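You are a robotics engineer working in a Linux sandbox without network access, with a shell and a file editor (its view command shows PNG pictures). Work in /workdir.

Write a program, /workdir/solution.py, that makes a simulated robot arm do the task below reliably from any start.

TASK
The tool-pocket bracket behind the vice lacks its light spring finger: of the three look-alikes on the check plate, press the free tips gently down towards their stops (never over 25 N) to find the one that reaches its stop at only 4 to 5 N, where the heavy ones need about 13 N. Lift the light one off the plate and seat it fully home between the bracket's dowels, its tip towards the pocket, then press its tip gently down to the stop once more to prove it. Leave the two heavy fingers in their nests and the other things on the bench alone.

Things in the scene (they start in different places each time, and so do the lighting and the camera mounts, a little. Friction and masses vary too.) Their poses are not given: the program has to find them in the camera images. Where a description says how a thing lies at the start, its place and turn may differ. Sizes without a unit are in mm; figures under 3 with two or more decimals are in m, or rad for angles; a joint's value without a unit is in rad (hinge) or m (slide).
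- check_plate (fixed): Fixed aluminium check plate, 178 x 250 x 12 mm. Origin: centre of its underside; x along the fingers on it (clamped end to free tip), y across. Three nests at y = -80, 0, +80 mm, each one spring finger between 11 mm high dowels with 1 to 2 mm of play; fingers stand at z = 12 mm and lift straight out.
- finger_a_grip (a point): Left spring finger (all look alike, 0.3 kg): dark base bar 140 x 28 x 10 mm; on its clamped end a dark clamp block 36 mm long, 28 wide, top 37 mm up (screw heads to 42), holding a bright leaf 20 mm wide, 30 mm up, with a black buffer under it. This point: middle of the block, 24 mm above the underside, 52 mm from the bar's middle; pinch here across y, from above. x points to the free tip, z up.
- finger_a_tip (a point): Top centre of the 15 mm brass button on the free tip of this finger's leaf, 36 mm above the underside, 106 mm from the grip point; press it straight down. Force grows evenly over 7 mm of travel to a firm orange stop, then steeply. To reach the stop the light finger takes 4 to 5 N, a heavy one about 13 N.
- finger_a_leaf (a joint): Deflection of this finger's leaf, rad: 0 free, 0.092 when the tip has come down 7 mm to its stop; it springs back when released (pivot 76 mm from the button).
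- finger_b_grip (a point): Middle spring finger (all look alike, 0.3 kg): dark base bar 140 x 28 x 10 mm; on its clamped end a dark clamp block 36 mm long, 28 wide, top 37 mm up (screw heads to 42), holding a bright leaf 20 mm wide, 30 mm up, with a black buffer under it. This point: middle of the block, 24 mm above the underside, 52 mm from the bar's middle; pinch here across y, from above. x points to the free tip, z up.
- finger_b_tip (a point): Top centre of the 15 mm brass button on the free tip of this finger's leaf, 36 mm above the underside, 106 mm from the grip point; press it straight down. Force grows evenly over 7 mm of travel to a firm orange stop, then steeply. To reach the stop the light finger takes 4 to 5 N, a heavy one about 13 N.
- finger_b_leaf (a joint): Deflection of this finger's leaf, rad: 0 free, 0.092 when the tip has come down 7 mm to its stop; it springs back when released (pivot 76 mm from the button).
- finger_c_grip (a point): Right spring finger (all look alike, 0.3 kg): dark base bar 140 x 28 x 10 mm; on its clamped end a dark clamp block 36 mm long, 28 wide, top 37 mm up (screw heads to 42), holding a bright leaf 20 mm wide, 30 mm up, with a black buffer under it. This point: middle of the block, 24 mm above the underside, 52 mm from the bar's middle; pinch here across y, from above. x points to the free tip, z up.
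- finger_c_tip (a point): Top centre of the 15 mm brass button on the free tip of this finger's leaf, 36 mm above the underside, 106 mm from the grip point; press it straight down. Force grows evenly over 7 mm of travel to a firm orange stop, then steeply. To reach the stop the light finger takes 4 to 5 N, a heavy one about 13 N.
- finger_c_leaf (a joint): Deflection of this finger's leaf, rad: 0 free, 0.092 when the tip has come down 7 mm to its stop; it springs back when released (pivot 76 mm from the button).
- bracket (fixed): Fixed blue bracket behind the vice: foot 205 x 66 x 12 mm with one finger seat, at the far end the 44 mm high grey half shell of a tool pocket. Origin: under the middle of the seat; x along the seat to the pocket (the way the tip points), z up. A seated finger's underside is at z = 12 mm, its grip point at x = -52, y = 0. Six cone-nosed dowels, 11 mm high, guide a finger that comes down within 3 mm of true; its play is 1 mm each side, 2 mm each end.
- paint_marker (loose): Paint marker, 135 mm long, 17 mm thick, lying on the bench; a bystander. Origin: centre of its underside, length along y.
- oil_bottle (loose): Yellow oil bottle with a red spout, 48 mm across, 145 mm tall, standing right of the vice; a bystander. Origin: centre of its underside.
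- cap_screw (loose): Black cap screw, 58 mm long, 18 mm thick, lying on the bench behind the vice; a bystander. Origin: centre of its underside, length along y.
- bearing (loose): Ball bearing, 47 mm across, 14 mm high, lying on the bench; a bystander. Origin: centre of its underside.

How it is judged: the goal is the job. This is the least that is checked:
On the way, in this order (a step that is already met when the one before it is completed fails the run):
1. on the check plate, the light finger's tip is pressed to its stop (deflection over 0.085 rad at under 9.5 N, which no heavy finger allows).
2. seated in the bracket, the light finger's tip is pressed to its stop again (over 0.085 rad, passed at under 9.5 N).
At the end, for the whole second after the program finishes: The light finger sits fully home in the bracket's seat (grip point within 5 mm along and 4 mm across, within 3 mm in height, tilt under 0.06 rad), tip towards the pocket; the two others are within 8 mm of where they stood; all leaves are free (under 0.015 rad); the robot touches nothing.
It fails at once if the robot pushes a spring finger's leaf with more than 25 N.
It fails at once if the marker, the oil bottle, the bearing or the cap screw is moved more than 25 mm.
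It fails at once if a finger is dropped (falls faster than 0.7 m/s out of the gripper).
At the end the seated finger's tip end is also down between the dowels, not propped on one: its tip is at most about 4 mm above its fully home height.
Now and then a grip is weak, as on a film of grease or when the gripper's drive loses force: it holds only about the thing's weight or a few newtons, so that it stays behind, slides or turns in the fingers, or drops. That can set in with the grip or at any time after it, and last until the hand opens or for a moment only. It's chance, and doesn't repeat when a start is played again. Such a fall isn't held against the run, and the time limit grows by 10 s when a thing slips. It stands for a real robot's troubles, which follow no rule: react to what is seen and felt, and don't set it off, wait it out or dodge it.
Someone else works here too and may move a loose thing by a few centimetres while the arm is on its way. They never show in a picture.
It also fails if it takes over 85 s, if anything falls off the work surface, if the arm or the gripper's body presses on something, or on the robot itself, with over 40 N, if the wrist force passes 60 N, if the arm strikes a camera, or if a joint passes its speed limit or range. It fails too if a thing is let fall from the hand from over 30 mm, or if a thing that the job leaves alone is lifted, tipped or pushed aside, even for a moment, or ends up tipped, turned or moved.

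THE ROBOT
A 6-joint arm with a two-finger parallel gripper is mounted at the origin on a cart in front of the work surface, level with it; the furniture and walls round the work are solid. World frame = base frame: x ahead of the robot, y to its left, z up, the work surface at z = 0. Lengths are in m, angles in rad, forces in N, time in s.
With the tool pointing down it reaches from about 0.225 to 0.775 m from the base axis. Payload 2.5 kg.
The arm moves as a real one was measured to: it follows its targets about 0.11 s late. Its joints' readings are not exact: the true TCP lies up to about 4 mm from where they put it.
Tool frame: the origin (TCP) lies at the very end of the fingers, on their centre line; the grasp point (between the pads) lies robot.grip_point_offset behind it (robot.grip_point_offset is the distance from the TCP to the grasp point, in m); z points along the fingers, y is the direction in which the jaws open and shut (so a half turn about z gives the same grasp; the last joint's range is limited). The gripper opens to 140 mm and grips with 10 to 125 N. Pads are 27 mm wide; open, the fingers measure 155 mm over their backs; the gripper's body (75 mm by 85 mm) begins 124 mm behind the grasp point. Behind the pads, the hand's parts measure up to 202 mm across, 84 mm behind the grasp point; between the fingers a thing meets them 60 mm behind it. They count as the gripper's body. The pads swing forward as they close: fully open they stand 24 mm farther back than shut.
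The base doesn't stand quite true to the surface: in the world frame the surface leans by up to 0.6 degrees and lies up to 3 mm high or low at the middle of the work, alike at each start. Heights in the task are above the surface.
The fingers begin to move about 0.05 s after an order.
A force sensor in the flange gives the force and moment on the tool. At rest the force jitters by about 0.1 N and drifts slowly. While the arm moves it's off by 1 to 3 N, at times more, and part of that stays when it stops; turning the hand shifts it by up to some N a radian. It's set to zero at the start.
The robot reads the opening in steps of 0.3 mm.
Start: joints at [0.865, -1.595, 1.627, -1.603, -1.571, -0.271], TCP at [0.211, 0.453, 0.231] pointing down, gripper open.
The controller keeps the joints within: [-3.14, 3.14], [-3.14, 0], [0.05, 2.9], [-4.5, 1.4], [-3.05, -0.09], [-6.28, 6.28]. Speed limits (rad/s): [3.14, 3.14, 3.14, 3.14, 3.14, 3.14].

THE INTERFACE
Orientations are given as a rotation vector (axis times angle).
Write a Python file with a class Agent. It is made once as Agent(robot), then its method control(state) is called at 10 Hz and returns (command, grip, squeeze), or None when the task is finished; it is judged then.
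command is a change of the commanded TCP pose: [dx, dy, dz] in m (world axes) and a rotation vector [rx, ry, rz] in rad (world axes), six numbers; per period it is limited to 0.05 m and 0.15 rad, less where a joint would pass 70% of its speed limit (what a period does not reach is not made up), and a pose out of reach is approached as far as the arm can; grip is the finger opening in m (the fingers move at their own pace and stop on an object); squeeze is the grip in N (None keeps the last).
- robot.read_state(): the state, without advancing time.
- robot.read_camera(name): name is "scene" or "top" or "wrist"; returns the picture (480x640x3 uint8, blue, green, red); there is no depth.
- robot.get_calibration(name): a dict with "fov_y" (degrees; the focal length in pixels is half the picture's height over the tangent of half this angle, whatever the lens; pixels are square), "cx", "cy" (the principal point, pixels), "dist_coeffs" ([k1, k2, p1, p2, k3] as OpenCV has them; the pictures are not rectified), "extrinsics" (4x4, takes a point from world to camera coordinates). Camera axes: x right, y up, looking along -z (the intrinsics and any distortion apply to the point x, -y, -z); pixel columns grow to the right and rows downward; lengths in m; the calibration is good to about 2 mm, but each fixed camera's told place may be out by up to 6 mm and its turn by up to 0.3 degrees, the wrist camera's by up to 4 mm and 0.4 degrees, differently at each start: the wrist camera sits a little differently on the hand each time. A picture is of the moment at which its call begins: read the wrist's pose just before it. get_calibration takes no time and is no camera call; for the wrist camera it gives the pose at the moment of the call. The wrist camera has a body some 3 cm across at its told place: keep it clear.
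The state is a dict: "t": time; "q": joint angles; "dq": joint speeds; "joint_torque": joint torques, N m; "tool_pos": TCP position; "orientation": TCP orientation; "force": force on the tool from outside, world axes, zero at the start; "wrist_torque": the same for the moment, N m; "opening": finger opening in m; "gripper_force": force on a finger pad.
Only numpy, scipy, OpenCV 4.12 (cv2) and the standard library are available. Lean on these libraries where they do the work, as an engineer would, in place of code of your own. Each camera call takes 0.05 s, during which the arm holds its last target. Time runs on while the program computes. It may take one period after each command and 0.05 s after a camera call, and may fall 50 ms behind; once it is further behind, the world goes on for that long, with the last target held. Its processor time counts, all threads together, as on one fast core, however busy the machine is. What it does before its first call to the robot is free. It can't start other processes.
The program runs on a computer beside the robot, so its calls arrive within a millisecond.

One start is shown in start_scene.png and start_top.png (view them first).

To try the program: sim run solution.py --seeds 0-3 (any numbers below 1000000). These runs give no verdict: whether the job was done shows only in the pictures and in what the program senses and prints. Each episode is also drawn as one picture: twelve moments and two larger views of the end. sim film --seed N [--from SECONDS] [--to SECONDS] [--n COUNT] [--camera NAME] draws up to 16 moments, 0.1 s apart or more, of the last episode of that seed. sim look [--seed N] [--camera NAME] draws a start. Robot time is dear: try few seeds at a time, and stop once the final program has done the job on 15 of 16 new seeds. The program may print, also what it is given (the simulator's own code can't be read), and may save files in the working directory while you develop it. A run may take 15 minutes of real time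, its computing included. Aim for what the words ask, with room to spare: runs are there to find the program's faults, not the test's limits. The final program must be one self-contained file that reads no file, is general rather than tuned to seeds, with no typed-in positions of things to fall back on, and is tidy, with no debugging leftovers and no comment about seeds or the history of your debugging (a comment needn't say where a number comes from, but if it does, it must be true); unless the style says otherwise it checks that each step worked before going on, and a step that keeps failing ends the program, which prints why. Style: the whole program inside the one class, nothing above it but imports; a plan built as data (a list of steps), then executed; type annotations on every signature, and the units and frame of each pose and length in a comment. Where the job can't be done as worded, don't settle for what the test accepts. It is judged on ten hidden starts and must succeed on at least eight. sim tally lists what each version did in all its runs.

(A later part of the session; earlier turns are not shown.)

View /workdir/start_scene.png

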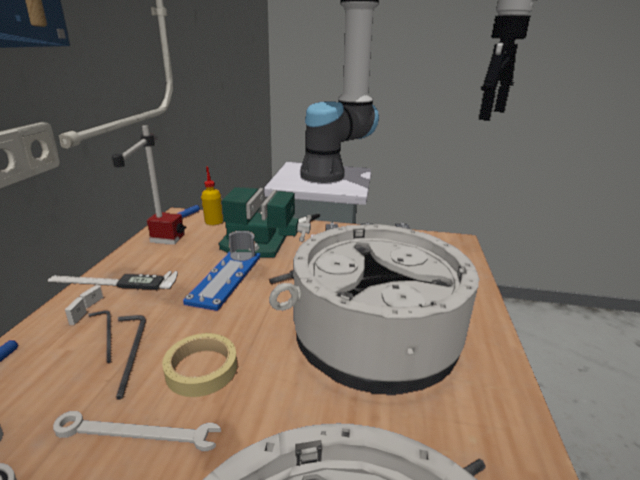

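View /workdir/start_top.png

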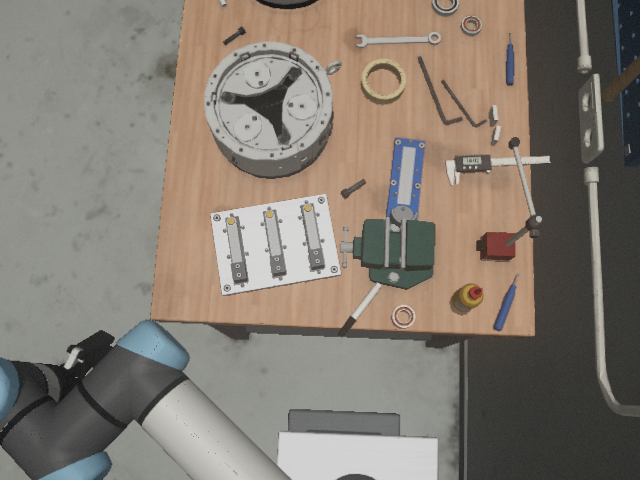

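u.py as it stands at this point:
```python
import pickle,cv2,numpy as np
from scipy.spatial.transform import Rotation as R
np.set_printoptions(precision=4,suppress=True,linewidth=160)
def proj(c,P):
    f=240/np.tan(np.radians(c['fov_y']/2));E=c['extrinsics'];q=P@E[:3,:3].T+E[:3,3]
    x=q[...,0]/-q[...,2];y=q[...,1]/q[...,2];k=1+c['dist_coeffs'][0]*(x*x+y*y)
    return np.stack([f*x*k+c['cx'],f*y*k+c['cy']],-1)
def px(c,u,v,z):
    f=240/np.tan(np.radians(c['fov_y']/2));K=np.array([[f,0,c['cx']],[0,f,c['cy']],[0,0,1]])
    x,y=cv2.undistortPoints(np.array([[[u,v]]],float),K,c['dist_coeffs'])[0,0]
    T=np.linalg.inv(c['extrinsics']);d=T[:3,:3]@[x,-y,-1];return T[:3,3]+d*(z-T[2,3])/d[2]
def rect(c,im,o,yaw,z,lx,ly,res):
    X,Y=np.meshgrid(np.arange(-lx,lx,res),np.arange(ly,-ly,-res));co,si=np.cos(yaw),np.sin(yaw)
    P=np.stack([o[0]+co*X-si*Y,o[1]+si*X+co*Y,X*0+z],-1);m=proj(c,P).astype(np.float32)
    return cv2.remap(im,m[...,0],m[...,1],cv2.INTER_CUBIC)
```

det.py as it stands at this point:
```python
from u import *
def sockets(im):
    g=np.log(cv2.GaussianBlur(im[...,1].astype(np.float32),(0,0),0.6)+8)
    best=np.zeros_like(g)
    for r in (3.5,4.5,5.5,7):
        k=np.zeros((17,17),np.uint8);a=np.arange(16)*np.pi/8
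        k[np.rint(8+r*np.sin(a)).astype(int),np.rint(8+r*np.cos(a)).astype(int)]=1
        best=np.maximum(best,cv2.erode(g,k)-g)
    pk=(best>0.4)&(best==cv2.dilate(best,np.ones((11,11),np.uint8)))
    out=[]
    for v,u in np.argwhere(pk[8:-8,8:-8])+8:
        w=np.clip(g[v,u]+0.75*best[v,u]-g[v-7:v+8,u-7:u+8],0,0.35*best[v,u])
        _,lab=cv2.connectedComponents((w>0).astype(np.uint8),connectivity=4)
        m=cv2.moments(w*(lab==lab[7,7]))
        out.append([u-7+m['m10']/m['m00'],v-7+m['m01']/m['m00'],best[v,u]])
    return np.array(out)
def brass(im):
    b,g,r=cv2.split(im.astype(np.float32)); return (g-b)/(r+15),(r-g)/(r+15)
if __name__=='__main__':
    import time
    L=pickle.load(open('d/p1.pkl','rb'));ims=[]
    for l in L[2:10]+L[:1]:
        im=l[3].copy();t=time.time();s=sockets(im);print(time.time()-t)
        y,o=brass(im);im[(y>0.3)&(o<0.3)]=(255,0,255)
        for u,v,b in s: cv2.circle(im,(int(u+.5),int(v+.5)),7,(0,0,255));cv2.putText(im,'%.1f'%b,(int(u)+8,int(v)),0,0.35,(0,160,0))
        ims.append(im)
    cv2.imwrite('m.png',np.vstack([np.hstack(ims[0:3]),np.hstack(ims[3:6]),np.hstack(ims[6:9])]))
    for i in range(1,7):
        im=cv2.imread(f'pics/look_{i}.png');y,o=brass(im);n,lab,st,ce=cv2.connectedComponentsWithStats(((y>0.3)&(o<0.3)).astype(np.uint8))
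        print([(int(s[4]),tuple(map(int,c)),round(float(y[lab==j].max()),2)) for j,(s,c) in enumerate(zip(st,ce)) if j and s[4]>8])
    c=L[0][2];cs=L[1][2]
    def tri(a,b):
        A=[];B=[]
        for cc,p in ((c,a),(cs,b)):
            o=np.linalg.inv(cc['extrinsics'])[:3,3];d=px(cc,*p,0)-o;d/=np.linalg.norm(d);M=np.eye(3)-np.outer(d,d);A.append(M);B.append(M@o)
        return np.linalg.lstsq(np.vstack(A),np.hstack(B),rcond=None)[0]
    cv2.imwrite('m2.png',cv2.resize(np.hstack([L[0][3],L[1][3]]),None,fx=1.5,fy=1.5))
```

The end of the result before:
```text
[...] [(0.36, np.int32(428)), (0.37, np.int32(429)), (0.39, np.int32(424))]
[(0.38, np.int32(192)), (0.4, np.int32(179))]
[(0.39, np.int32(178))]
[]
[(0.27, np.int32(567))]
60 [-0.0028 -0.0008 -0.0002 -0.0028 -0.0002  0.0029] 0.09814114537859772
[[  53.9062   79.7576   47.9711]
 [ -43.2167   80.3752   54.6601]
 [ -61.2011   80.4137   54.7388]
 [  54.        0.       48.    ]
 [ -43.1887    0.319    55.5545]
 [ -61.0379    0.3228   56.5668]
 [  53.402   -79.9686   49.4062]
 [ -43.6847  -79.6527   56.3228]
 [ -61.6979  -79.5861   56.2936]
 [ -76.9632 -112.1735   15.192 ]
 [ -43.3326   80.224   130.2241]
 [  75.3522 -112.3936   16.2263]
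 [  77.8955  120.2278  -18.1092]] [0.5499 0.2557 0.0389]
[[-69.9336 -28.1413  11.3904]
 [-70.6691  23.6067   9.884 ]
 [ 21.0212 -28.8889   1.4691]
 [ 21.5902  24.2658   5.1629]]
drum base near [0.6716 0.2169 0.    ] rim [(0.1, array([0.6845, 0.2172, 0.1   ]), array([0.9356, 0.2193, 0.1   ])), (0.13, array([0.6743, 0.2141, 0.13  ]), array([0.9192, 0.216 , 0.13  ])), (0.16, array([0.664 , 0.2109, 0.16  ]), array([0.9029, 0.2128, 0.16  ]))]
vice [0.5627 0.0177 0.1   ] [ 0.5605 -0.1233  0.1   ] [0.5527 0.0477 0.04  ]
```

```bash
cd /workdir; cat > solution.py <<'E'
from collections import Counter
from functools import partial
from typing import Any, Callable, Generator, Iterator, NamedTuple, Optional

import cv2
import numpy as np
from scipy import ndimage
from scipy.optimize import least_squares
from scipy.spatial.transform import Rotation


class Agent:
    """Finds the light spring finger by touch, seats it in the bracket and proves it.

    Lengths are in m, angles in rad, forces in N, times in s, picture coordinates in px.
    A pose is a 4x4 matrix from a body's frame to the world (= base) frame, unless noted.
      hand frame:   origin at the TCP, x as the tool's, z up (the tool frame flipped about x)
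      finger frame: origin under the middle of the base bar, x to the tip, z up
      seat frame:   the finger frame of a finger that is fully home in the bracket
      camera frame: x right, y down, z along the line of sight
    Whatever takes time is a generator that yields one hand pose (world) per control period.
    """

    Motion = Generator[np.ndarray, None, Any]

    class Failed(Exception):
        """A step's check did not pass."""

    class Step(NamedTuple):
        name: str
        action: Callable[[], Iterator[np.ndarray]]
        resume: str = ""  # the step to go back to if this one fails; itself if empty

    class View(NamedTuple):
        image: np.ndarray
        matrix: np.ndarray  # camera matrix, px
        distortion: np.ndarray
        hand: np.ndarray  # hand pose when the picture was taken, world
        fixed: Optional[np.ndarray]  # pose of a fixed camera, world; None for the wrist camera
        buttons: np.ndarray  # brass buttons: column, row, diameter, px
        sockets: np.ndarray  # hex sockets of screw heads: column, row, px

    # Finger frame, m. Marks: the button, then the sockets of the block's two screws.
    FINGER_MARKS = np.array([[0.054, 0, 0.035], [-0.043, 0, 0.042], [-0.061, 0, 0.042]])
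    BUTTON_TOP = np.array([0.054, 0, 0.036])
    GRIP_TCP = np.array([-0.052, 0, 0.008])  # TCP with the pads on the block's sides
    # Seat frame, m: the sockets of the bracket's four screws.
    SEAT_MARKS = np.array([[0.020, 0.026, 0.003], [0.020, -0.026, 0.003],
                           [-0.072, 0.026, 0.003], [-0.072, -0.026, 0.003]])
    BASE_HEIGHT = 0.012  # m above the bench: top of the plate and of the bracket's foot
    NEST_PITCH = 0.080  # m between the nests
    TRAVEL = 0.007  # m from a free tip down to its stop
    CARRY_RISE = 0.054  # m above a nest: the carried finger clears its neighbours' screws
    HOVER = 0.020  # m above the seat: the carried finger clears the dowels
    CLEAR_HEIGHT = 0.17  # m above the bench: clears the vice and the drum beside the way
    JAWS_APART = 0.052  # m of opening round the 28 mm block
    SQUEEZE = 70.0  # N
    PRESS_LOAD = 7.0  # N: takes a light finger to its stop, a heavy one about half way
    LIGHT_RATE = 1150.0  # N/m: between a light leaf (about 640) and a heavy one (about 1860)
    MAP_CELL = 0.002  # m: cell of the bench map, which covers the arm's reach
    MAP_CORNER = np.array([0.1, -0.7])  # m, world x and y of the map's first cell
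    MAP_SHAPE = (450, 700)  # cells along world x and y
    MAX_TRIES = 4

    def __init__(self, robot: Any) -> None:
        self.robot = robot
        self.state = robot.read_state()
        self.target = self.hand()  # commanded hand pose, world
        self.opening = 0.0  # commanded opening, m
        camera = self.camera_pose(robot.get_calibration("wrist"))
        self.mount = np.linalg.inv(self.hand()) @ camera  # wrist camera's pose, hand frame
        self.fingers: list[np.ndarray] = []  # poses of fingers a, b and c, world
        self.seat = np.eye(4)  # pose of the seat, world
        self.clearance = np.zeros((2, *self.MAP_SHAPE))  # m to bulky things, and to any thing
        self.rates: dict[int, float] = {}  # spring rate of each finger, N/m
        self.height_errors: list[float] = []  # felt minus seen height of each button, m
        self.light = 0  # index of the light finger
        self.held: Optional[np.ndarray] = None  # pose of the gripped finger, hand frame
        self.held_size = 0.0  # diameter of the gripped finger's button in the picture, px
        self.run = self.execute(self.make_plan())

    # ------------------------------------------------------------------ plan

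    def make_plan(self) -> list[Step]:
        find = "find the light finger"
        return [
            self.Step("find the plate and the bracket", self.find_fixtures),
            self.Step("survey the plate", self.survey_plate),
            *[self.Step(f"test finger {name}", partial(self.test_finger, index))
              for index, name in enumerate("abc")],
            self.Step("choose the light finger", self.choose_finger, "test finger a"),
            self.Step(find, self.find_finger),
            self.Step("grip it", self.grip_finger, find),
            self.Step("carry it to the bracket", self.carry_finger, find),
            self.Step("seat it", self.seat_finger, find),
            self.Step("check the seating", self.check_seating, find),
            self.Step("prove it", self.prove_finger, "check the seating"),
            self.Step("withdraw and check again", self.check_seating, find),
        ]

    def execute(self, plan: list[Step]) -> Motion:
        """Runs the steps in turn; a failed one resumes where it says, a few times at most."""
        names = [step.name for step in plan]
        failures: Counter[str] = Counter()
        index = 0
        while index < len(plan):
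            step = plan[index]
            try:
                yield from step.action()
                index += 1
            except self.Failed as reason:
                failures[step.name] += 1
                print(f"{self.state['t']:.1f} s: '{step.name}' failed: {reason}")
                yield from self.put_down()
                if failures[step.name] >= self.MAX_TRIES:
                    print(f"Giving up: '{step.name}' keeps failing: {reason}")
                    return
                index = names.index(step.resume or step.name)
        print(f"Done at {self.state['t']:.1f} s: finger {'abc'[self.light]} is seated and proved")

    def control(self, state: dict[str, Any]) -> Optional[tuple[np.ndarray, float, float]]:
        self.state = state
        pose = next(self.run, None)
        if pose is None:
            return None
        command = self.difference(self.target, pose)
        self.target = pose
        return command, self.opening, self.SQUEEZE

    # ------------------------------------------------------------------ steps

    def find_fixtures(self) -> Motion:
        """Rough poses of the fingers and the seat, and a map of the bench, from above."""
        yield self.target
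        view = self.look("top")
        cells = np.moveaxis(np.indices(self.MAP_SHAPE), 0, -1) * self.MAP_CELL + self.MAP_CORNER
        pixels = self.project(view, np.insert(cells, 2, self.BASE_HEIGHT, axis=-1))
        bench = cv2.remap(view.image, pixels.astype(np.float32), None, cv2.INTER_LINEAR)
        self.fingers = self.spot_fingers(view)
        self.seat = self.spot_seat(bench.astype(np.float32))
        self.clearance = self.map_obstacles(bench.astype(np.float32), cells)

    def survey_plate(self) -> Motion:
        """Locates the fingers closely and, by turning the hand, the camera on its mount."""
        views = []
        # TCP in the middle finger's frame, m, and the hand's turn from it, rad
        for place, turn in (((-0.02, -0.06, 0.10), 1.3), ((-0.07, 0, 0.07), 0.0),
                            ((-0.07, 0.05, 0.13), 0.0)):
            yield from self.move(self.fingers[1] @ self.pose(place, turn))
            views.append(self.look())
        self.fingers = self.fit(self.fingers, self.FINGER_MARKS, views, least=5, calibrate=True)

    def test_finger(self, index: int) -> Motion:
        rate, error = yield from self.press(self.fingers[index])
        print(f"finger {'abc'[index]}: {rate * self.TRAVEL:.1f} N to its stop")
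        self.rates[index] = rate
        self.correct_height(error)

    def choose_finger(self) -> Motion:
        light = [index for index, rate in self.rates.items() if rate < self.LIGHT_RATE]
        if len(light) != 1:
            raise self.Failed(f"{len(light)} fingers feel light")
        self.light = light[0]
        yield self.target

    def find_finger(self) -> Motion:
        """Locates the light finger, in its nest or wherever a slip has left it."""
        self.opening = self.JAWS_APART
        last = self.level(self.fingers[self.light])
        others = np.delete(self.fingers, self.light, axis=0)[:, :3, 3]
        # TCP in the frame of the finger as last known, m, and the hand's turn from it, rad
        for place, turn in (((-0.065, 0, 0.07), 0.0), ((-0.09, 0, 0.16), 0.0),
                            ((0, -0.06, 0.16), 1.5), ((0, 0.06, 0.16), -1.5)):
            yield from self.travel(last @ self.pose(place, turn))
            first = self.look()
            guesses = [guess for guess in self.guess_fingers(first)
                       if np.linalg.norm(others - guess[:3, 3], axis=1).min() > 0.02]
            if guesses:
                break
        else:
            raise self.Failed("the finger is not to be seen standing on its base")
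        guess = min(guesses, key=lambda pose: np.linalg.norm(pose[:3, 3] - last[:3, 3]))
        views = [first]
        for place in ((-0.065, -0.035, 0.09), (-0.060, 0, 0.06)):  # m, finger frame
            yield from self.travel(guess @ self.pose(place))
            views.append(self.look())
        self.fingers[self.light], = self.fit([guess], self.FINGER_MARKS, views, least=6, pitch=0.2)

    def grip_finger(self) -> Motion:
        finger = self.fingers[self.light]
        yield from self.move(finger @ self.pose(self.GRIP_TCP + (0, 0, 0.045)), settle=False)
        if (yield from self.lower(finger @ self.pose(self.GRIP_TCP), 0.004, 10.0)):
            raise self.Failed("the jaws met something on the way down")
        yield from self.move(self.target)
        yield from self.set_jaws(0.0)
        if abs(self.state["opening"] - 0.028) > 0.004:
            yield from self.set_jaws(self.JAWS_APART)
            raise self.Failed("the jaws did not close on the block")
        self.held = np.linalg.inv(self.hand()) @ finger
        self.measure_grip()

    def carry_finger(self) -> Motion:
        """Lifts the finger straight out and takes it, low over the bench, to above the seat."""
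        start = self.fingers[self.light]
        path = self.plan_path(self.level(start), self.seat)
        to_hand = np.linalg.inv(self.held)
        yield from self.follow([self.target, path[0] @ to_hand], 0.012)
        yield from self.follow([pose @ to_hand for pose in path], 0.030)
        yield from self.settle()

    def seat_finger(self) -> Motion:
        """Lines the finger up with the seat, both seen in one picture, and sets it home."""
        for rise in (None, self.HOVER, self.HOVER):
            if rise is not None:
                yield from self.move(self.over_seat(rise))
            self.measure_grip()
            self.seat, = self.fit([self.seat], self.SEAT_MARKS, [self.look()], least=2)
        yield from self.move(self.over_seat(self.HOVER))
        touched = yield from self.lower(self.over_seat(0.004), 0.002, 8.0)
        if not touched:
            touched = yield from self.lower(self.over_seat(-0.005), 0.0004, 4.0)
        gap = (self.hand() @ self.held)[2, 3] - self.seat[2, 3]  # m above the seat
        if not touched or gap > 0.004:
            raise self.Failed(f"the finger stopped {gap * 1000:.1f} mm above the seat")
        yield from self.release()

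    def check_seating(self) -> Motion:
        """Backs off and sees whether the finger lies level between the dowels."""
        views = []
        for place in ((-0.060, 0.03, 0.08), (-0.060, -0.02, 0.06)):  # m, seat frame
            yield from self.move(self.seat @ self.pose(place))
            views.append(self.look())
        self.seat, = self.fit([self.seat], self.SEAT_MARKS, views, least=3)
        finger, = self.fit([self.seat], self.FINGER_MARKS, views, least=4, pitch=0.2)
        self.fingers[self.light] = finger
        ends = np.array([self.GRIP_TCP, self.BUTTON_TOP])
        offsets = self.transform(np.linalg.inv(self.seat) @ finger, ends) - ends  # m, seat frame
        if np.any(np.abs(offsets) > (0.004, 0.003, 0.004)):
            raise self.Failed(f"block and tip are off by {np.round(offsets * 1000, 1).tolist()} mm")

    def prove_finger(self) -> Motion:
        rate, _ = yield from self.press(self.fingers[self.light])
        print(f"seated finger: {rate * self.TRAVEL:.1f} N to its stop")
        if rate > self.LIGHT_RATE:
            raise self.Failed("the seated finger does not feel light")

    # ------------------------------------------------------------------ touch and grip

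    def press(self, finger: np.ndarray) -> Motion:
        """Presses the tip of the finger at a pose (world) with the shut jaws.

        Returns the leaf's spring rate, N/m, and how far above the seen height it was felt, m.
        """
        self.opening = 0.0
        top = self.level(finger @ self.pose(self.BUTTON_TOP))
        above = top @ self.pose((0, 0, 0.018))
        yield from self.move(above, settle=False)
        yield from self.move(top @ self.pose((0, 0, 0.004 if self.height_errors else 0.008)))
        zero = yield from self.weigh()
        depths, loads = [], []  # m below the seen top; N
        while True:
            depths.append(top[2, 3] - self.state["tool_pos"][2])
            loads.append(self.state["force"][2] - zero)
            if loads[-1] > self.PRESS_LOAD or depths[-1] > self.TRAVEL + 0.008:
                break
            yield self.raised(self.target, -0.0006 if loads[-1] < 2.7 else -0.00025)
        yield self.target
        yield from self.move(above, settle=False)
        depth, load = np.array(depths), np.array(loads)
        springy = (load > 0.5) & (load < 3.9)
        if load[-1] < self.PRESS_LOAD or springy.sum() < 2:
            raise self.Failed("no spring was felt under the jaws")
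        rate, offset = np.polyfit(depth[springy], load[springy], 1)
        contact = -offset / rate
        if rate < self.LIGHT_RATE and abs(depth[-1] - contact - self.TRAVEL) > 0.002:
            raise self.Failed(f"the stop came after {(depth[-1] - contact) * 1000:.1f} mm")
        return rate, -contact

    def correct_height(self, error: float) -> None:
        """Moves the camera, and what it has seen, up by its share of a felt height error, m."""
        self.height_errors.append(error)
        share = error / len(self.height_errors)
        self.mount = self.raised(self.mount, share)
        self.fingers = [self.raised(finger, share) for finger in self.fingers]

    def weigh(self) -> Motion:
        """Returns the mean upward force on the resting hand, N."""
        forces = []
        for _ in range(2):
            yield self.target
            forces.append(self.state["force"][2])
        return float(np.mean(forces))

    def lower(self, goal: np.ndarray, stride: float, limit: float) -> Motion:
        """Goes to a hand pose (world) by a stride, m, a period, unless the force rises by a
        limit, N. Returns whether it did."""
        start, zero = self.target, self.state["force"][2]
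        change = self.difference(start, goal)
        count = int(np.linalg.norm(change[:3]) / stride) + 1
        for share in np.linspace(0, 1, count + 1)[1:]:
            yield self.shifted(start, share * change)
            if self.state["force"][2] - zero > limit:
                yield self.hand()
                return True
        return False

    def set_jaws(self, opening: float) -> Motion:
        """Orders an opening, m, and waits until the jaws have come to rest."""
        self.opening = opening
        for count in range(20):
            before = self.state["opening"]
            yield self.target
            if count >= 2 and abs(self.state["opening"] - before) < 0.0002:
                return

    def release(self) -> Motion:
        """Lets go of the finger and draws the jaws up clear of it."""
        self.fingers[self.light] = self.hand() @ self.held
        self.held = None
        yield from self.set_jaws(self.JAWS_APART)
        yield from self.move(self.raised(self.target, 0.045), settle=False)

    def put_down(self) -> Motion:
        """Lowers a finger that may still be in the jaws onto what is below, and lets go."""
        if self.held is None:
            return
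        held, self.held = self.held, None
        yield from self.settle()
        if self.state["opening"] > 0.02:
            height = (self.target @ held)[2, 3]
            yield from self.lower(self.raised(self.target, -height), 0.002, 7.0)
        self.held = held
        yield from self.release()

    def measure_grip(self) -> None:
        """Measures where along and across the jaws the gripped finger lies."""
        view = self.look()
        finger, = self.fit([view.hand @ self.held], self.FINGER_MARKS, [view], least=2,
                           height=0.0003, pitch=0.003)
        self.held = np.linalg.inv(view.hand) @ finger
        self.held_size = self.button_size(view)

    def button_size(self, view: View) -> float:
        """Diameter of the gripped finger's button in a picture, px."""
        expected = self.project(view, self.transform(view.hand @ self.held, self.FINGER_MARKS[0]))
        near = view.buttons[np.linalg.norm(view.buttons[:, :2] - expected, axis=1) < 10]
        if not len(near):
            raise self.Failed("the finger has slipped: its tip is out of place")
        return float(near[0, 2])

    def watch_grip(self) -> None:
        """Fails if the finger has left the jaws, or has slid or turned in them."""
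        if self.state["opening"] < 0.02:
            raise self.Failed("the finger has slipped out of the jaws")
        view = self.look()
        if abs(self.button_size(view) / self.held_size - 1) > 0.03:
            raise self.Failed("the finger has slipped: its tip has sunk")

    def over_seat(self, rise: float) -> np.ndarray:
        """Hand pose (world) that holds the finger a rise, m, above the seat."""
        return self.raised(self.seat, rise) @ np.linalg.inv(self.held)

    # ------------------------------------------------------------------ motion

    def hand(self) -> np.ndarray:
        """Measured hand pose, world."""
        pose = np.eye(4)
        pose[:3, :3] = Rotation.from_rotvec(self.state["orientation"]).as_matrix() * (1, -1, -1)
        pose[:3, 3] = self.state["tool_pos"]
        return pose

    def move(self, goal: np.ndarray, settle: bool = True) -> Motion:
        """Goes straight to a hand pose, world."""
        yield from self.follow([self.target, goal], 0.022)
        if settle:
            yield from self.settle()

    def travel(self, goal: np.ndarray) -> Motion:
        """Goes to a hand pose, world, rising before it goes across and sinking after."""
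        rise = goal[2, 3] - self.target[2, 3]
        if abs(rise) > 0.035:
            corner = self.raised(self.target, rise) if rise > 0 else self.raised(goal, -rise)
            yield from self.move(corner, settle=False)
        yield from self.move(goal)

    def follow(self, path: list[np.ndarray], stride: float) -> Motion:
        """Runs through hand poses (world), eased in and out, by a mean stride, m, a period."""
        legs = [self.difference(a, b) for a, b in zip(path, path[1:])]
        lengths = [max(np.linalg.norm(leg[:3]) / stride, np.linalg.norm(leg[3:]) / 0.085, 1e-6)
                   for leg in legs]  # periods
        ends = np.cumsum([0, *lengths])
        count = int(max(ends[-1], 2.2 * np.sqrt(ends[-1]))) + 1
        for phase in np.linspace(0, np.pi, count + 1)[1:]:
            place = np.interp(ends[-1] * (1 - np.cos(phase)) / 2, ends, np.arange(len(path)))
            leg = min(int(place), len(legs) - 1)
            yield self.shifted(path[leg], (place - leg) * legs[leg])
            if self.held is not None:
                self.watch_grip()

    def settle(self) -> Motion:
        """Waits for the arm to rest, and makes up what the controller left out of a move."""
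        goal = self.target
        for _ in range(12):
            yield goal
            if np.abs(self.state["dq"]).max() < 0.01:
                error = self.difference(self.hand(), goal)
                if np.linalg.norm(error[:3]) < 0.001 and np.linalg.norm(error[3:]) < 0.005:
                    return
                self.target = self.hand()

    def plan_path(self, start: np.ndarray, goal: np.ndarray) -> list[np.ndarray]:
        """Finger poses (world) from above a start pose to above a goal, round the obstacles."""
        outline = np.linspace(-0.07, 0.07, 8)  # m, finger frame x
        first = np.array([*start[:2, 3], self.yaw(start)])  # world x, y in m and yaw in rad
        turn = self.yaw(np.linalg.inv(start) @ goal)
        shares = np.linspace(0, 1, 21)[:, None]
        bends = np.sin(np.pi * shares * np.arange(1, 5))

        def route(turn: float, weights: np.ndarray) -> np.ndarray:
            last = np.array([*goal[:2, 3], first[2] + turn])
            return first + shares * (last - first) + bends @ weights.reshape(-1, 3)

        def gaps(points: np.ndarray, layer: int) -> np.ndarray:
            heading = np.array([np.cos(points[:, 2]), np.sin(points[:, 2])])
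            spots = (points[:, :2] - self.MAP_CORNER).T[..., None] + heading[..., None] * outline
            return ndimage.map_coordinates(self.clearance[layer], spots / self.MAP_CELL, order=1)

        def cost(weights: np.ndarray, turn: float) -> np.ndarray:
            points = route(turn, weights)
            return np.concatenate([3 * np.maximum(0.055 - gaps(points, 0), 0).ravel(),
                                   0.5 * np.maximum(0.030 - gaps(points, 1), 0).ravel(),
                                   (np.diff(points, axis=0) * (1, 1, 0.12)).ravel()])

        turns = [turn] if abs(turn) < 2.0 else [turn, turn - np.sign(turn) * 2 * np.pi]
        results = {turn: least_squares(cost, np.zeros(12), args=(turn,), max_nfev=15, ftol=1e-3)
                   for turn in turns}
        best = min(results, key=lambda turn: results[turn].cost)
        points = route(best, results[best].x)
        height = max(self.fingers[self.light - 1][2, 3] + self.CARRY_RISE, start[2, 3] + self.HOVER)
        if gaps(points, 0).min() < 0.025:
            height = self.CLEAR_HEIGHT
        return [self.pose((x, y, height), yaw) for x, y, yaw in points]

    # ------------------------------------------------------------------ vision

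    def look(self, name: str = "wrist") -> View:
        self.state = self.robot.read_state()
        told = self.robot.get_calibration(name)
        image = self.robot.read_camera(name)
        focal = image.shape[0] / 2 / np.tan(np.radians(told["fov_y"]) / 2)
        matrix = np.array([[focal, 0, told["cx"]], [0, focal, told["cy"]], [0, 0, 1]])
        fixed = None if name == "wrist" else self.camera_pose(told)
        return self.View(image, matrix, np.asarray(told["dist_coeffs"], float), self.hand(), fixed,
                         self.find_buttons(image), self.find_sockets(image))

    @staticmethod
    def find_buttons(image: np.ndarray) -> np.ndarray:
        """Round brass blobs: column, row and diameter, px."""
        blue, green, red = cv2.split(image.astype(np.float32))
        yellow = (green - blue) / (red + 15)
        brass = (yellow > 0.22) & (green - blue > 1.15 * (red - green)) & (red > green) & (red > 50)
        _, labels, stats, centres = cv2.connectedComponentsWithStats(brass.astype(np.uint8))
        found = []
        for label in np.flatnonzero((stats[:, 4] > 12) & (stats[:, 4] < 1500)):
            left, top, width, height, area = stats[label]
            box = np.s_[top:top + height, left:left + width]
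            if (area > 0.62 * width * height and 0.7 < width / height < 1.4
                    and yellow[box][labels[box] == label].max() > 0.27):
                found.append([*centres[label], 2 * np.sqrt(area / np.pi)])
        return np.reshape(found, (-1, 3))

    @staticmethod
    def find_sockets(image: np.ndarray) -> np.ndarray:
        """Dark dots inside a bright ring: column and row, px."""
        shade = np.log(cv2.GaussianBlur(image[..., 1].astype(np.float32), (0, 0), 0.6) + 8)
        contrast = np.zeros_like(shade)
        for radius in (3.5, 4.5, 5.5, 7.0):  # px
            ring = np.zeros((17, 17), np.uint8)
            spots = 8 + 8j + radius * np.exp(1j * np.arange(16) * np.pi / 8)
            ring[np.rint(spots.imag).astype(int), np.rint(spots.real).astype(int)] = 1
            contrast = np.maximum(contrast, cv2.erode(shade, ring) - shade)
        peaks = (contrast > 0.4) & (contrast == cv2.dilate(contrast, np.ones((11, 11), np.uint8)))
        found = []
        for row, column in np.argwhere(peaks[7:-7, 7:-7]) + 7:
            depth = contrast[row, column]
            patch = shade[row - 7:row + 8, column - 7:column + 8]
            weight = np.clip(shade[row, column] + 0.75 * depth - patch, 0, 0.35 * depth)
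            _, labels = cv2.connectedComponents((weight > 0).astype(np.uint8), connectivity=4)
            moments = cv2.moments(weight * (labels == labels[7, 7]))
            found.append([column - 7 + moments["m10"] / moments["m00"],
                          row - 7 + moments["m01"] / moments["m00"]])
        return np.reshape(found, (-1, 2))

    def spot_fingers(self, view: View) -> list[np.ndarray]:
        """Rough poses (world) of fingers a, b and c, from their row of buttons."""
        tips = self.unproject(view, view.buttons[:, :2], self.BASE_HEIGHT + self.BUTTON_TOP[2])
        for left in tips:
            for right in tips:
                across = left - right
                if (abs(np.linalg.norm(across) - 2 * self.NEST_PITCH) > 0.008
                        or np.linalg.norm(tips - (left + right) / 2, axis=1).min() > 0.005):
                    continue
                middle = self.pose((left + right) / 2, np.arctan2(-across[0], across[1]))
                middle = middle @ self.pose(-self.BUTTON_TOP)
                # Only the right way round does the bright plate show between the nests.
                between = np.array([[x, y, 0] for x in (-0.05, -0.02, 0.01) for y in (-0.04, 0.04)])
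                column, row = self.project(view, self.transform(middle, between)).T.astype(int)
                colours = view.image[row.clip(0, 479), column.clip(0, 639)].astype(float)
                if np.median(colours.min(axis=1) / (colours.max(axis=1) + 1)) > 0.78:
                    return [middle @ self.pose((0, side * self.NEST_PITCH, 0)) for side in (1, 0, -1)]
        raise self.Failed("no row of three brass buttons is in view")

    def spot_seat(self, bench: np.ndarray) -> np.ndarray:
        """Rough pose (world) of the seat, from its bright strip within the blue foot."""
        blue = (bench[..., 0] - bench[..., 2]) / (bench[..., 0] + 15) > 0.25
        closed = cv2.morphologyEx(blue.astype(np.uint8), cv2.MORPH_CLOSE, np.ones((3, 3), np.uint8))
        holes = ndimage.binary_opening(ndimage.binary_fill_holes(closed) & ~blue, np.ones((7, 7)))
        labels, count = ndimage.label(holes)
        for label in range(1, count + 1):
            strip = np.argwhere(labels == label) * self.MAP_CELL + self.MAP_CORNER
            variances, axes = np.linalg.eigh(np.cov(strip.T))
            if np.abs(np.sqrt(12 * variances) - (0.028, 0.130)).max() > 0.012:
                continue
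            centre, along = strip.mean(axis=0), axes[:, 1]
            # Beyond the strip lies the pocket's grey floor at one end, bare wood at the other.
            warmth = []
            for sign in (1, -1):
                spots = centre + sign * np.outer((0.088, 0.092, 0.096), along)
                colour = bench[tuple(((spots - self.MAP_CORNER) / self.MAP_CELL).astype(int).T)]
                warmth.append(np.mean(colour[:, 2] / (colour[:, 0] + 15)))
            along = along if warmth[0] < warmth[1] else -along
            return self.pose((*centre, self.BASE_HEIGHT), np.arctan2(along[1], along[0]))
        raise self.Failed("the blue bracket is not in view")

    def map_obstacles(self, bench: np.ndarray, cells: np.ndarray) -> np.ndarray:
        """Signed distances, m, from the map's cells to bulky things and to things of any size."""
        wood = (bench[..., 2] > 1.3 * bench[..., 0] + 5) & (bench[..., 2] > 1.1 * bench[..., 1])
        labels, _ = ndimage.label(wood)
        top = np.argwhere(labels == np.argmax(np.bincount(labels[wood]))).astype(np.int32)
        things = cv2.fillConvexPoly(np.zeros(wood.shape, np.uint8), cv2.convexHull(top[:, ::-1]), 1)
        things[wood] = 0
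        # The plate and the bracket are lower than the finger is carried: half sizes in m.
        for pose, half in ((self.fingers[1], (0.095, 0.131)), (self.seat, (0.100, 0.039))):
            local = (cells - pose[:2, 3]) @ pose[:2, :2]
            things[np.all(np.abs(local) < half, axis=-1)] = 0
        layers = []
        for width in (0.034, 0.006):  # m: what is narrower does not count
            disc = cv2.getStructuringElement(cv2.MORPH_ELLIPSE, (round(width / self.MAP_CELL),) * 2)
            solid = cv2.morphologyEx(things, cv2.MORPH_OPEN, disc)
            layers.append(cv2.distanceTransform(1 - solid, cv2.DIST_L2, 5)
                          - cv2.distanceTransform(solid, cv2.DIST_L2, 5))
        return np.array(layers, float) * self.MAP_CELL

    def guess_fingers(self, view: View) -> list[np.ndarray]:
        """Rough poses (world) of all upright fingers: a button in line with two sockets."""
        button, near, far = self.FINGER_MARKS
        eye = (view.hand @ self.mount)[:3, 3]
        tips = self.unproject(view, view.buttons[:, :2], button[2])
        screws = self.unproject(view, view.sockets, near[2])
        guesses = []
        for tip in tips:
            for screw in screws:
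                line = (tip - screw) * (1, 1, 0)
                scale = (button[0] - near[0]) / np.linalg.norm(line)  # under 1 if it stands high
                second = screw - line * (near[0] - far[0]) / (button[0] - near[0])
                if 0.7 < scale < 1.15 and np.linalg.norm(screws - second, axis=1).min() < 0.003:
                    at_tip = self.pose(eye + scale * (tip - eye), np.arctan2(line[1], line[0]))
                    guesses.append(at_tip @ self.pose(-button))
        return guesses

    def match(self, view: View, pose: np.ndarray, marks: np.ndarray) -> dict[int, np.ndarray]:
        """Pixels of a body's marks, by index, given its rough pose (world)."""
        expected = self.project(view, self.transform(pose, marks))
        offsets = [(view.buttons[:, :2] if marks is self.FINGER_MARKS and index == 0
                    else view.sockets) - pixel for index, pixel in enumerate(expected)]
        best: dict[int, np.ndarray] = {}
        for shift in sorted(np.vstack(offsets), key=np.linalg.norm):
            if np.linalg.norm(shift) > 45:
                break
            pairs = {}
            for index, offset in enumerate(offsets):
                misses = np.linalg.norm(offset - shift, axis=1)
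                if len(misses) and misses.min() < 8:
                    pairs[index] = expected[index] + offset[misses.argmin()]
            if len(pairs) > max(len(best), 1):
                best = pairs
        return best

    def fit(self, poses: list[np.ndarray], marks: np.ndarray, views: list[View], least: int,
            height: float = 0.01, pitch: float = 0.005, calibrate: bool = False) -> list[np.ndarray]:
        """Refines the poses (world) of like bodies, each from at least so many marks seen.

        height, m, and pitch, rad, say how far these may differ from the poses given.
        With calibrate, the wrist camera's mount is refined too.
        """
        sightings = [(body, view, found) for body, pose in enumerate(poses) for view in views
                     if (found := self.match(view, pose, marks))]
        for body in range(len(poses)):
            if sum(len(found) for seen, _, found in sightings if seen == body) < least:
                raise self.Failed("too few buttons and screws are in view")
        spread = np.tile([0.02, 0.02, height, 0.003, pitch, 0.1], len(poses))  # m, rad, body frame
        if calibrate:
            spread = np.append(spread, [0.003, 0.003, 0.002, 0.004, 0.004, 0.004])  # hand frame

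        def unpack(values: np.ndarray) -> tuple[list[np.ndarray], np.ndarray]:
            changes = (values * spread).reshape(-1, 6)
            return ([pose @ self.shifted(np.eye(4), change) for pose, change in zip(poses, changes)],
                    self.shifted(self.mount, changes[-1]) if calibrate else self.mount)

        def residuals(values: np.ndarray) -> np.ndarray:
            bodies, mount = unpack(values)
            errors = [self.project(view, self.transform(bodies[body], marks[list(found)]), mount)
                      - list(found.values()) for body, view, found in sightings]
            return np.concatenate([values, np.vstack(errors).ravel() / 0.3])  # 0.3 px of noise

        result = least_squares(residuals, np.zeros(len(spread)), loss="soft_l1", f_scale=2.0,
                               ftol=1e-4, max_nfev=25)
        error = 0.3 * np.sqrt(np.mean(result.fun[len(spread):] ** 2))  # px
        if error > 1.5:
            raise self.Failed(f"what is seen does not fit the part's shape ({error:.1f} px)")
        poses, self.mount = unpack(result.x)
        return poses

    def project(self, view: View, points: np.ndarray,
                mount: Optional[np.ndarray] = None) -> np.ndarray:
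        """Pixels of points (m, world), optionally for a trial mount (hand frame)."""
        camera = view.fixed
        if camera is None:
            camera = view.hand @ (self.mount if mount is None else mount)
        local = self.transform(np.linalg.inv(camera), points).reshape(-1, 3)
        pixels, _ = cv2.projectPoints(local, np.zeros(3), np.zeros(3), view.matrix, view.distortion)
        return pixels.reshape(*points.shape[:-1], 2)

    def unproject(self, view: View, pixels: np.ndarray, height: float) -> np.ndarray:
        """Points (m, world) where the rays through pixels reach a height (m, world)."""
        if not len(pixels):
            return np.empty((0, 3))
        camera = view.hand @ self.mount if view.fixed is None else view.fixed
        flat = cv2.undistortPoints(pixels[:, None].copy(), view.matrix, view.distortion)[:, 0]
        rays = np.insert(flat, 2, 1, axis=1) @ camera[:3, :3].T
        return camera[:3, 3] + rays * (height - camera[2, 3]) / rays[:, 2:]

    # ------------------------------------------------------------------ geometry

    @staticmethod
    def camera_pose(calibration: dict[str, Any]) -> np.ndarray:
        """A camera's told pose, world."""
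        return np.linalg.inv(calibration["extrinsics"]) @ np.diag([1.0, -1.0, -1.0, 1.0])

    @staticmethod
    def pose(place: Any, yaw: float = 0.0) -> np.ndarray:
        """Pose at a place, m, turned by a yaw, rad, about z of the place's frame."""
        pose = np.eye(4)
        pose[:2, :2] = [[np.cos(yaw), -np.sin(yaw)], [np.sin(yaw), np.cos(yaw)]]
        pose[:3, 3] = place
        return pose

    @staticmethod
    def yaw(pose: np.ndarray) -> float:
        """Heading of a pose's x axis, rad."""
        return float(np.arctan2(pose[1, 0], pose[0, 0]))

    def level(self, pose: np.ndarray) -> np.ndarray:
        """A pose (world) without its tilt."""
        return self.pose(pose[:3, 3], self.yaw(pose))

    def raised(self, pose: np.ndarray, rise: float) -> np.ndarray:
        """A pose moved by a rise, m, along z of the frame it is given in."""
        return self.pose((0, 0, rise)) @ pose

    @staticmethod
    def shifted(pose: np.ndarray, change: np.ndarray) -> np.ndarray:
        """A pose moved (m) and turned (rotation vector, rad) on the axes it is given in."""
        result = pose.copy()
        result[:3, 3] += change[:3]
        result[:3, :3] = cv2.Rodrigues(change[3:])[0] @ pose[:3, :3]
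        return result

    @staticmethod
    def difference(start: np.ndarray, end: np.ndarray) -> np.ndarray:
        """The change (m, rad, world axes) that shifts one pose to another."""
        turn = Rotation.from_matrix(end[:3, :3] @ start[:3, :3].T).as_rotvec()
        return np.concatenate([end[:3, 3] - start[:3, 3], turn])

    @staticmethod
    def transform(pose: np.ndarray, points: np.ndarray) -> np.ndarray:
        """Points, m, taken from a body's frame to the frame its pose is given in."""
        return points @ pose[:3, :3].T + pose[:3, 3]
E
cat > wrap.txt <<'E'

import pickle,time,os
_Base=Agent
class Agent(_Base):
    def __init__(s,robot):
        np.set_printoptions(precision=2,suppress=True,linewidth=170)
        s.L=dict(st=[],views=[],paths=[],fits=[]); s.cur=''
        super().__init__(robot)
        s.tag='%06d'%int(abs(robot.get_calibration('top')['cx']*1e4)%1e6); print('tag',s.tag)
    def make_plan(s):
        def w(st):
            def f():
                s.cur=st.name
                if VERB: print('>> %.1f %s'%(s.state['t'],st.name))
                yield from st.action()
            return st._replace(action=f)
        return [w(st) for st in super().make_plan()]
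    def look(s,name='wrist'):
        v=super().look(name); s.L['views'].append((s.state['t'],s.cur,tuple(v),s.mount.copy(),None if s.held is None else s.held.copy())); return v
    def fit(s,poses,marks,views,least,**k):
        m0=s.mount.copy();t=time.process_time()
        r=super().fit(poses,marks,views,least,**k);t=time.process_time()-t
        e=[s.project(v,s.transform(p,marks[i]))-px for p in r for v in views for i,px in s.match(v,p,marks).items()]
        if VERB: print('   fit',len(marks),'n',len(e),'rms %.2f cpu %.2f'%(np.sqrt(np.mean(np.square(e))),t),[ (s.difference(np.eye(4),np.linalg.inv(a)@b)*1e3) for a,b in zip(poses,r)], s.difference(m0,s.mount)*1e3 if k.get('calibrate') else '', '' if s.held is None else s.difference(np.eye(4),s.held)*1e3)
        return r
    def plan_path(s,a,b):
        t=time.process_time();p=super().plan_path(a,b); s.L['paths'].append(p); s.L['map']=s.clearance
        if VERB: print('   path cpu %.2f h %.3f'%(time.process_time()-t,p[0][2,3]))
        return p
    def control(s,st):
        try: r=super().control(st)
        except Exception:
            pickle.dump(s.L,open('d/%s.pkl'%s.tag,'wb')); raise
        s.L['st'].append((s.cur,st,s.target.copy(),s.opening))
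        if r is None:
            s.L['h']=s.height_errors; print('herr',np.array(s.height_errors)*1e3,'seat',s.seat[:3,3]*1e3,'fin-seat',s.difference(np.eye(4),np.linalg.inv(s.seat)@s.fingers[s.light])*1e3 if s.fingers else '')
            pickle.dump(s.L,open('d/%s.pkl'%s.tag,'wb'))
        return r
E
cat > mk.sh <<'E'
(cat solution.py; echo "VERB=${1:-1}"; cat wrap.txt) > dbg.py
E
cat > off.py <<'E'
from u import *
from solution import Agent
import time
L=pickle.load(open('d/p1.pkl','rb'))
class Rb:
    im=None
    def read_state(s): return L[2][1]
    def get_calibration(s,n): return L[0][2] if n=='top' else L[2][2]
    def read_camera(s,n): return s.im
out=[]
for f in [f'pics/look_{i}.png' for i in range(1,7)]+['start_top.png']:
    r=Rb();r.im=cv2.imread(f);a=Agent(r);t=time.time();list(a.find_fixtures());t=time.time()-t
    print(f,t,a.fingers[1][:3,3],a.yaw(a.fingers[1]),a.seat[:3,3],a.yaw(a.seat))
    m=np.full(a.MAP_SHAPE+(3,),255,np.uint8);m[a.clearance[1]<0]=170;m[a.clearance[0]<0]=60
    for k,col in((0,(0,0,255)),(2,(255,0,0))):
        a.light=k;t=time.time();P=a.plan_path(a.fingers[k],a.seat);print(time.time()-t,P[0][2,3])
        for p in P:
            e=((a.transform(p,np.array([[-.07,0,0],[.07,0,0]]))[:,:2]-a.MAP_CORNER)/a.MAP_CELL)[:,::-1].astype(int);cv2.line(m,tuple(e[0]),tuple(e[1]),col)
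    out.append(m[::-1,::-1][:,100:560])
out.append(out[0]*0)
cv2.imwrite('m.png',np.vstack([np.hstack(out[:4]),np.hstack(out[4:])]))
E
python3 off.py
```

View /workdir/m.png

```text
pics/look_1.png 0.3617112636566162 [0.4911 0.2701 0.012 ] -0.15283765480066103 [ 0.6921 -0.091   0.012 ] -3.097579731659224
0.020695209503173828 0.06600000000000004
0.01524496078491211 0.06600000000000004
pics/look_2.png 0.2833554744720459 [0.508  0.2607 0.012 ] -0.14287811175267132 [ 0.6699 -0.0728  0.012 ] -3.0235854294084934
0.03585624694824219 0.06600000000000004
0.027818918228149414 0.06600000000000004
pics/look_3.png 0.2148876190185547 [0.5415 0.2488 0.012 ] 0.11268617515412557 [ 0.6688 -0.1202  0.012 ] -3.1188017498466727
0.028055191040039062 0.06599999999999993
0.02959156036376953 0.06599999999999993
pics/look_4.png 0.2088327407836914 [0.454  0.2196 0.012 ] -0.2278318188831796 [ 0.6484 -0.0849  0.012 ] -2.9513748308844
0.04241299629211426 0.06600000000000004
0.03069758415222168 0.06600000000000004
Traceback (most recent call last):
  File "/workdir/off.py", line 12, in <module>
    r=Rb();r.im=cv2.imread(f);a=Agent(r);t=time.time();list(a.find_fixtures());t=time.time()-t
                                                       ~~~~^^^^^^^^^^^^^^^^^^^
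  File "/workdir/solution.py", line 139, in find_fixtures
    self.fingers = self.spot_fingers(view)
                   ~~~~~~~~~~~~~~~~~^^^^^^
  File "/workdir/solution.py", line 511, in spot_fingers
    raise self.Failed("no row of three brass buttons is in view")
solution.Agent.Failed: no row of three brass buttons is in view
```

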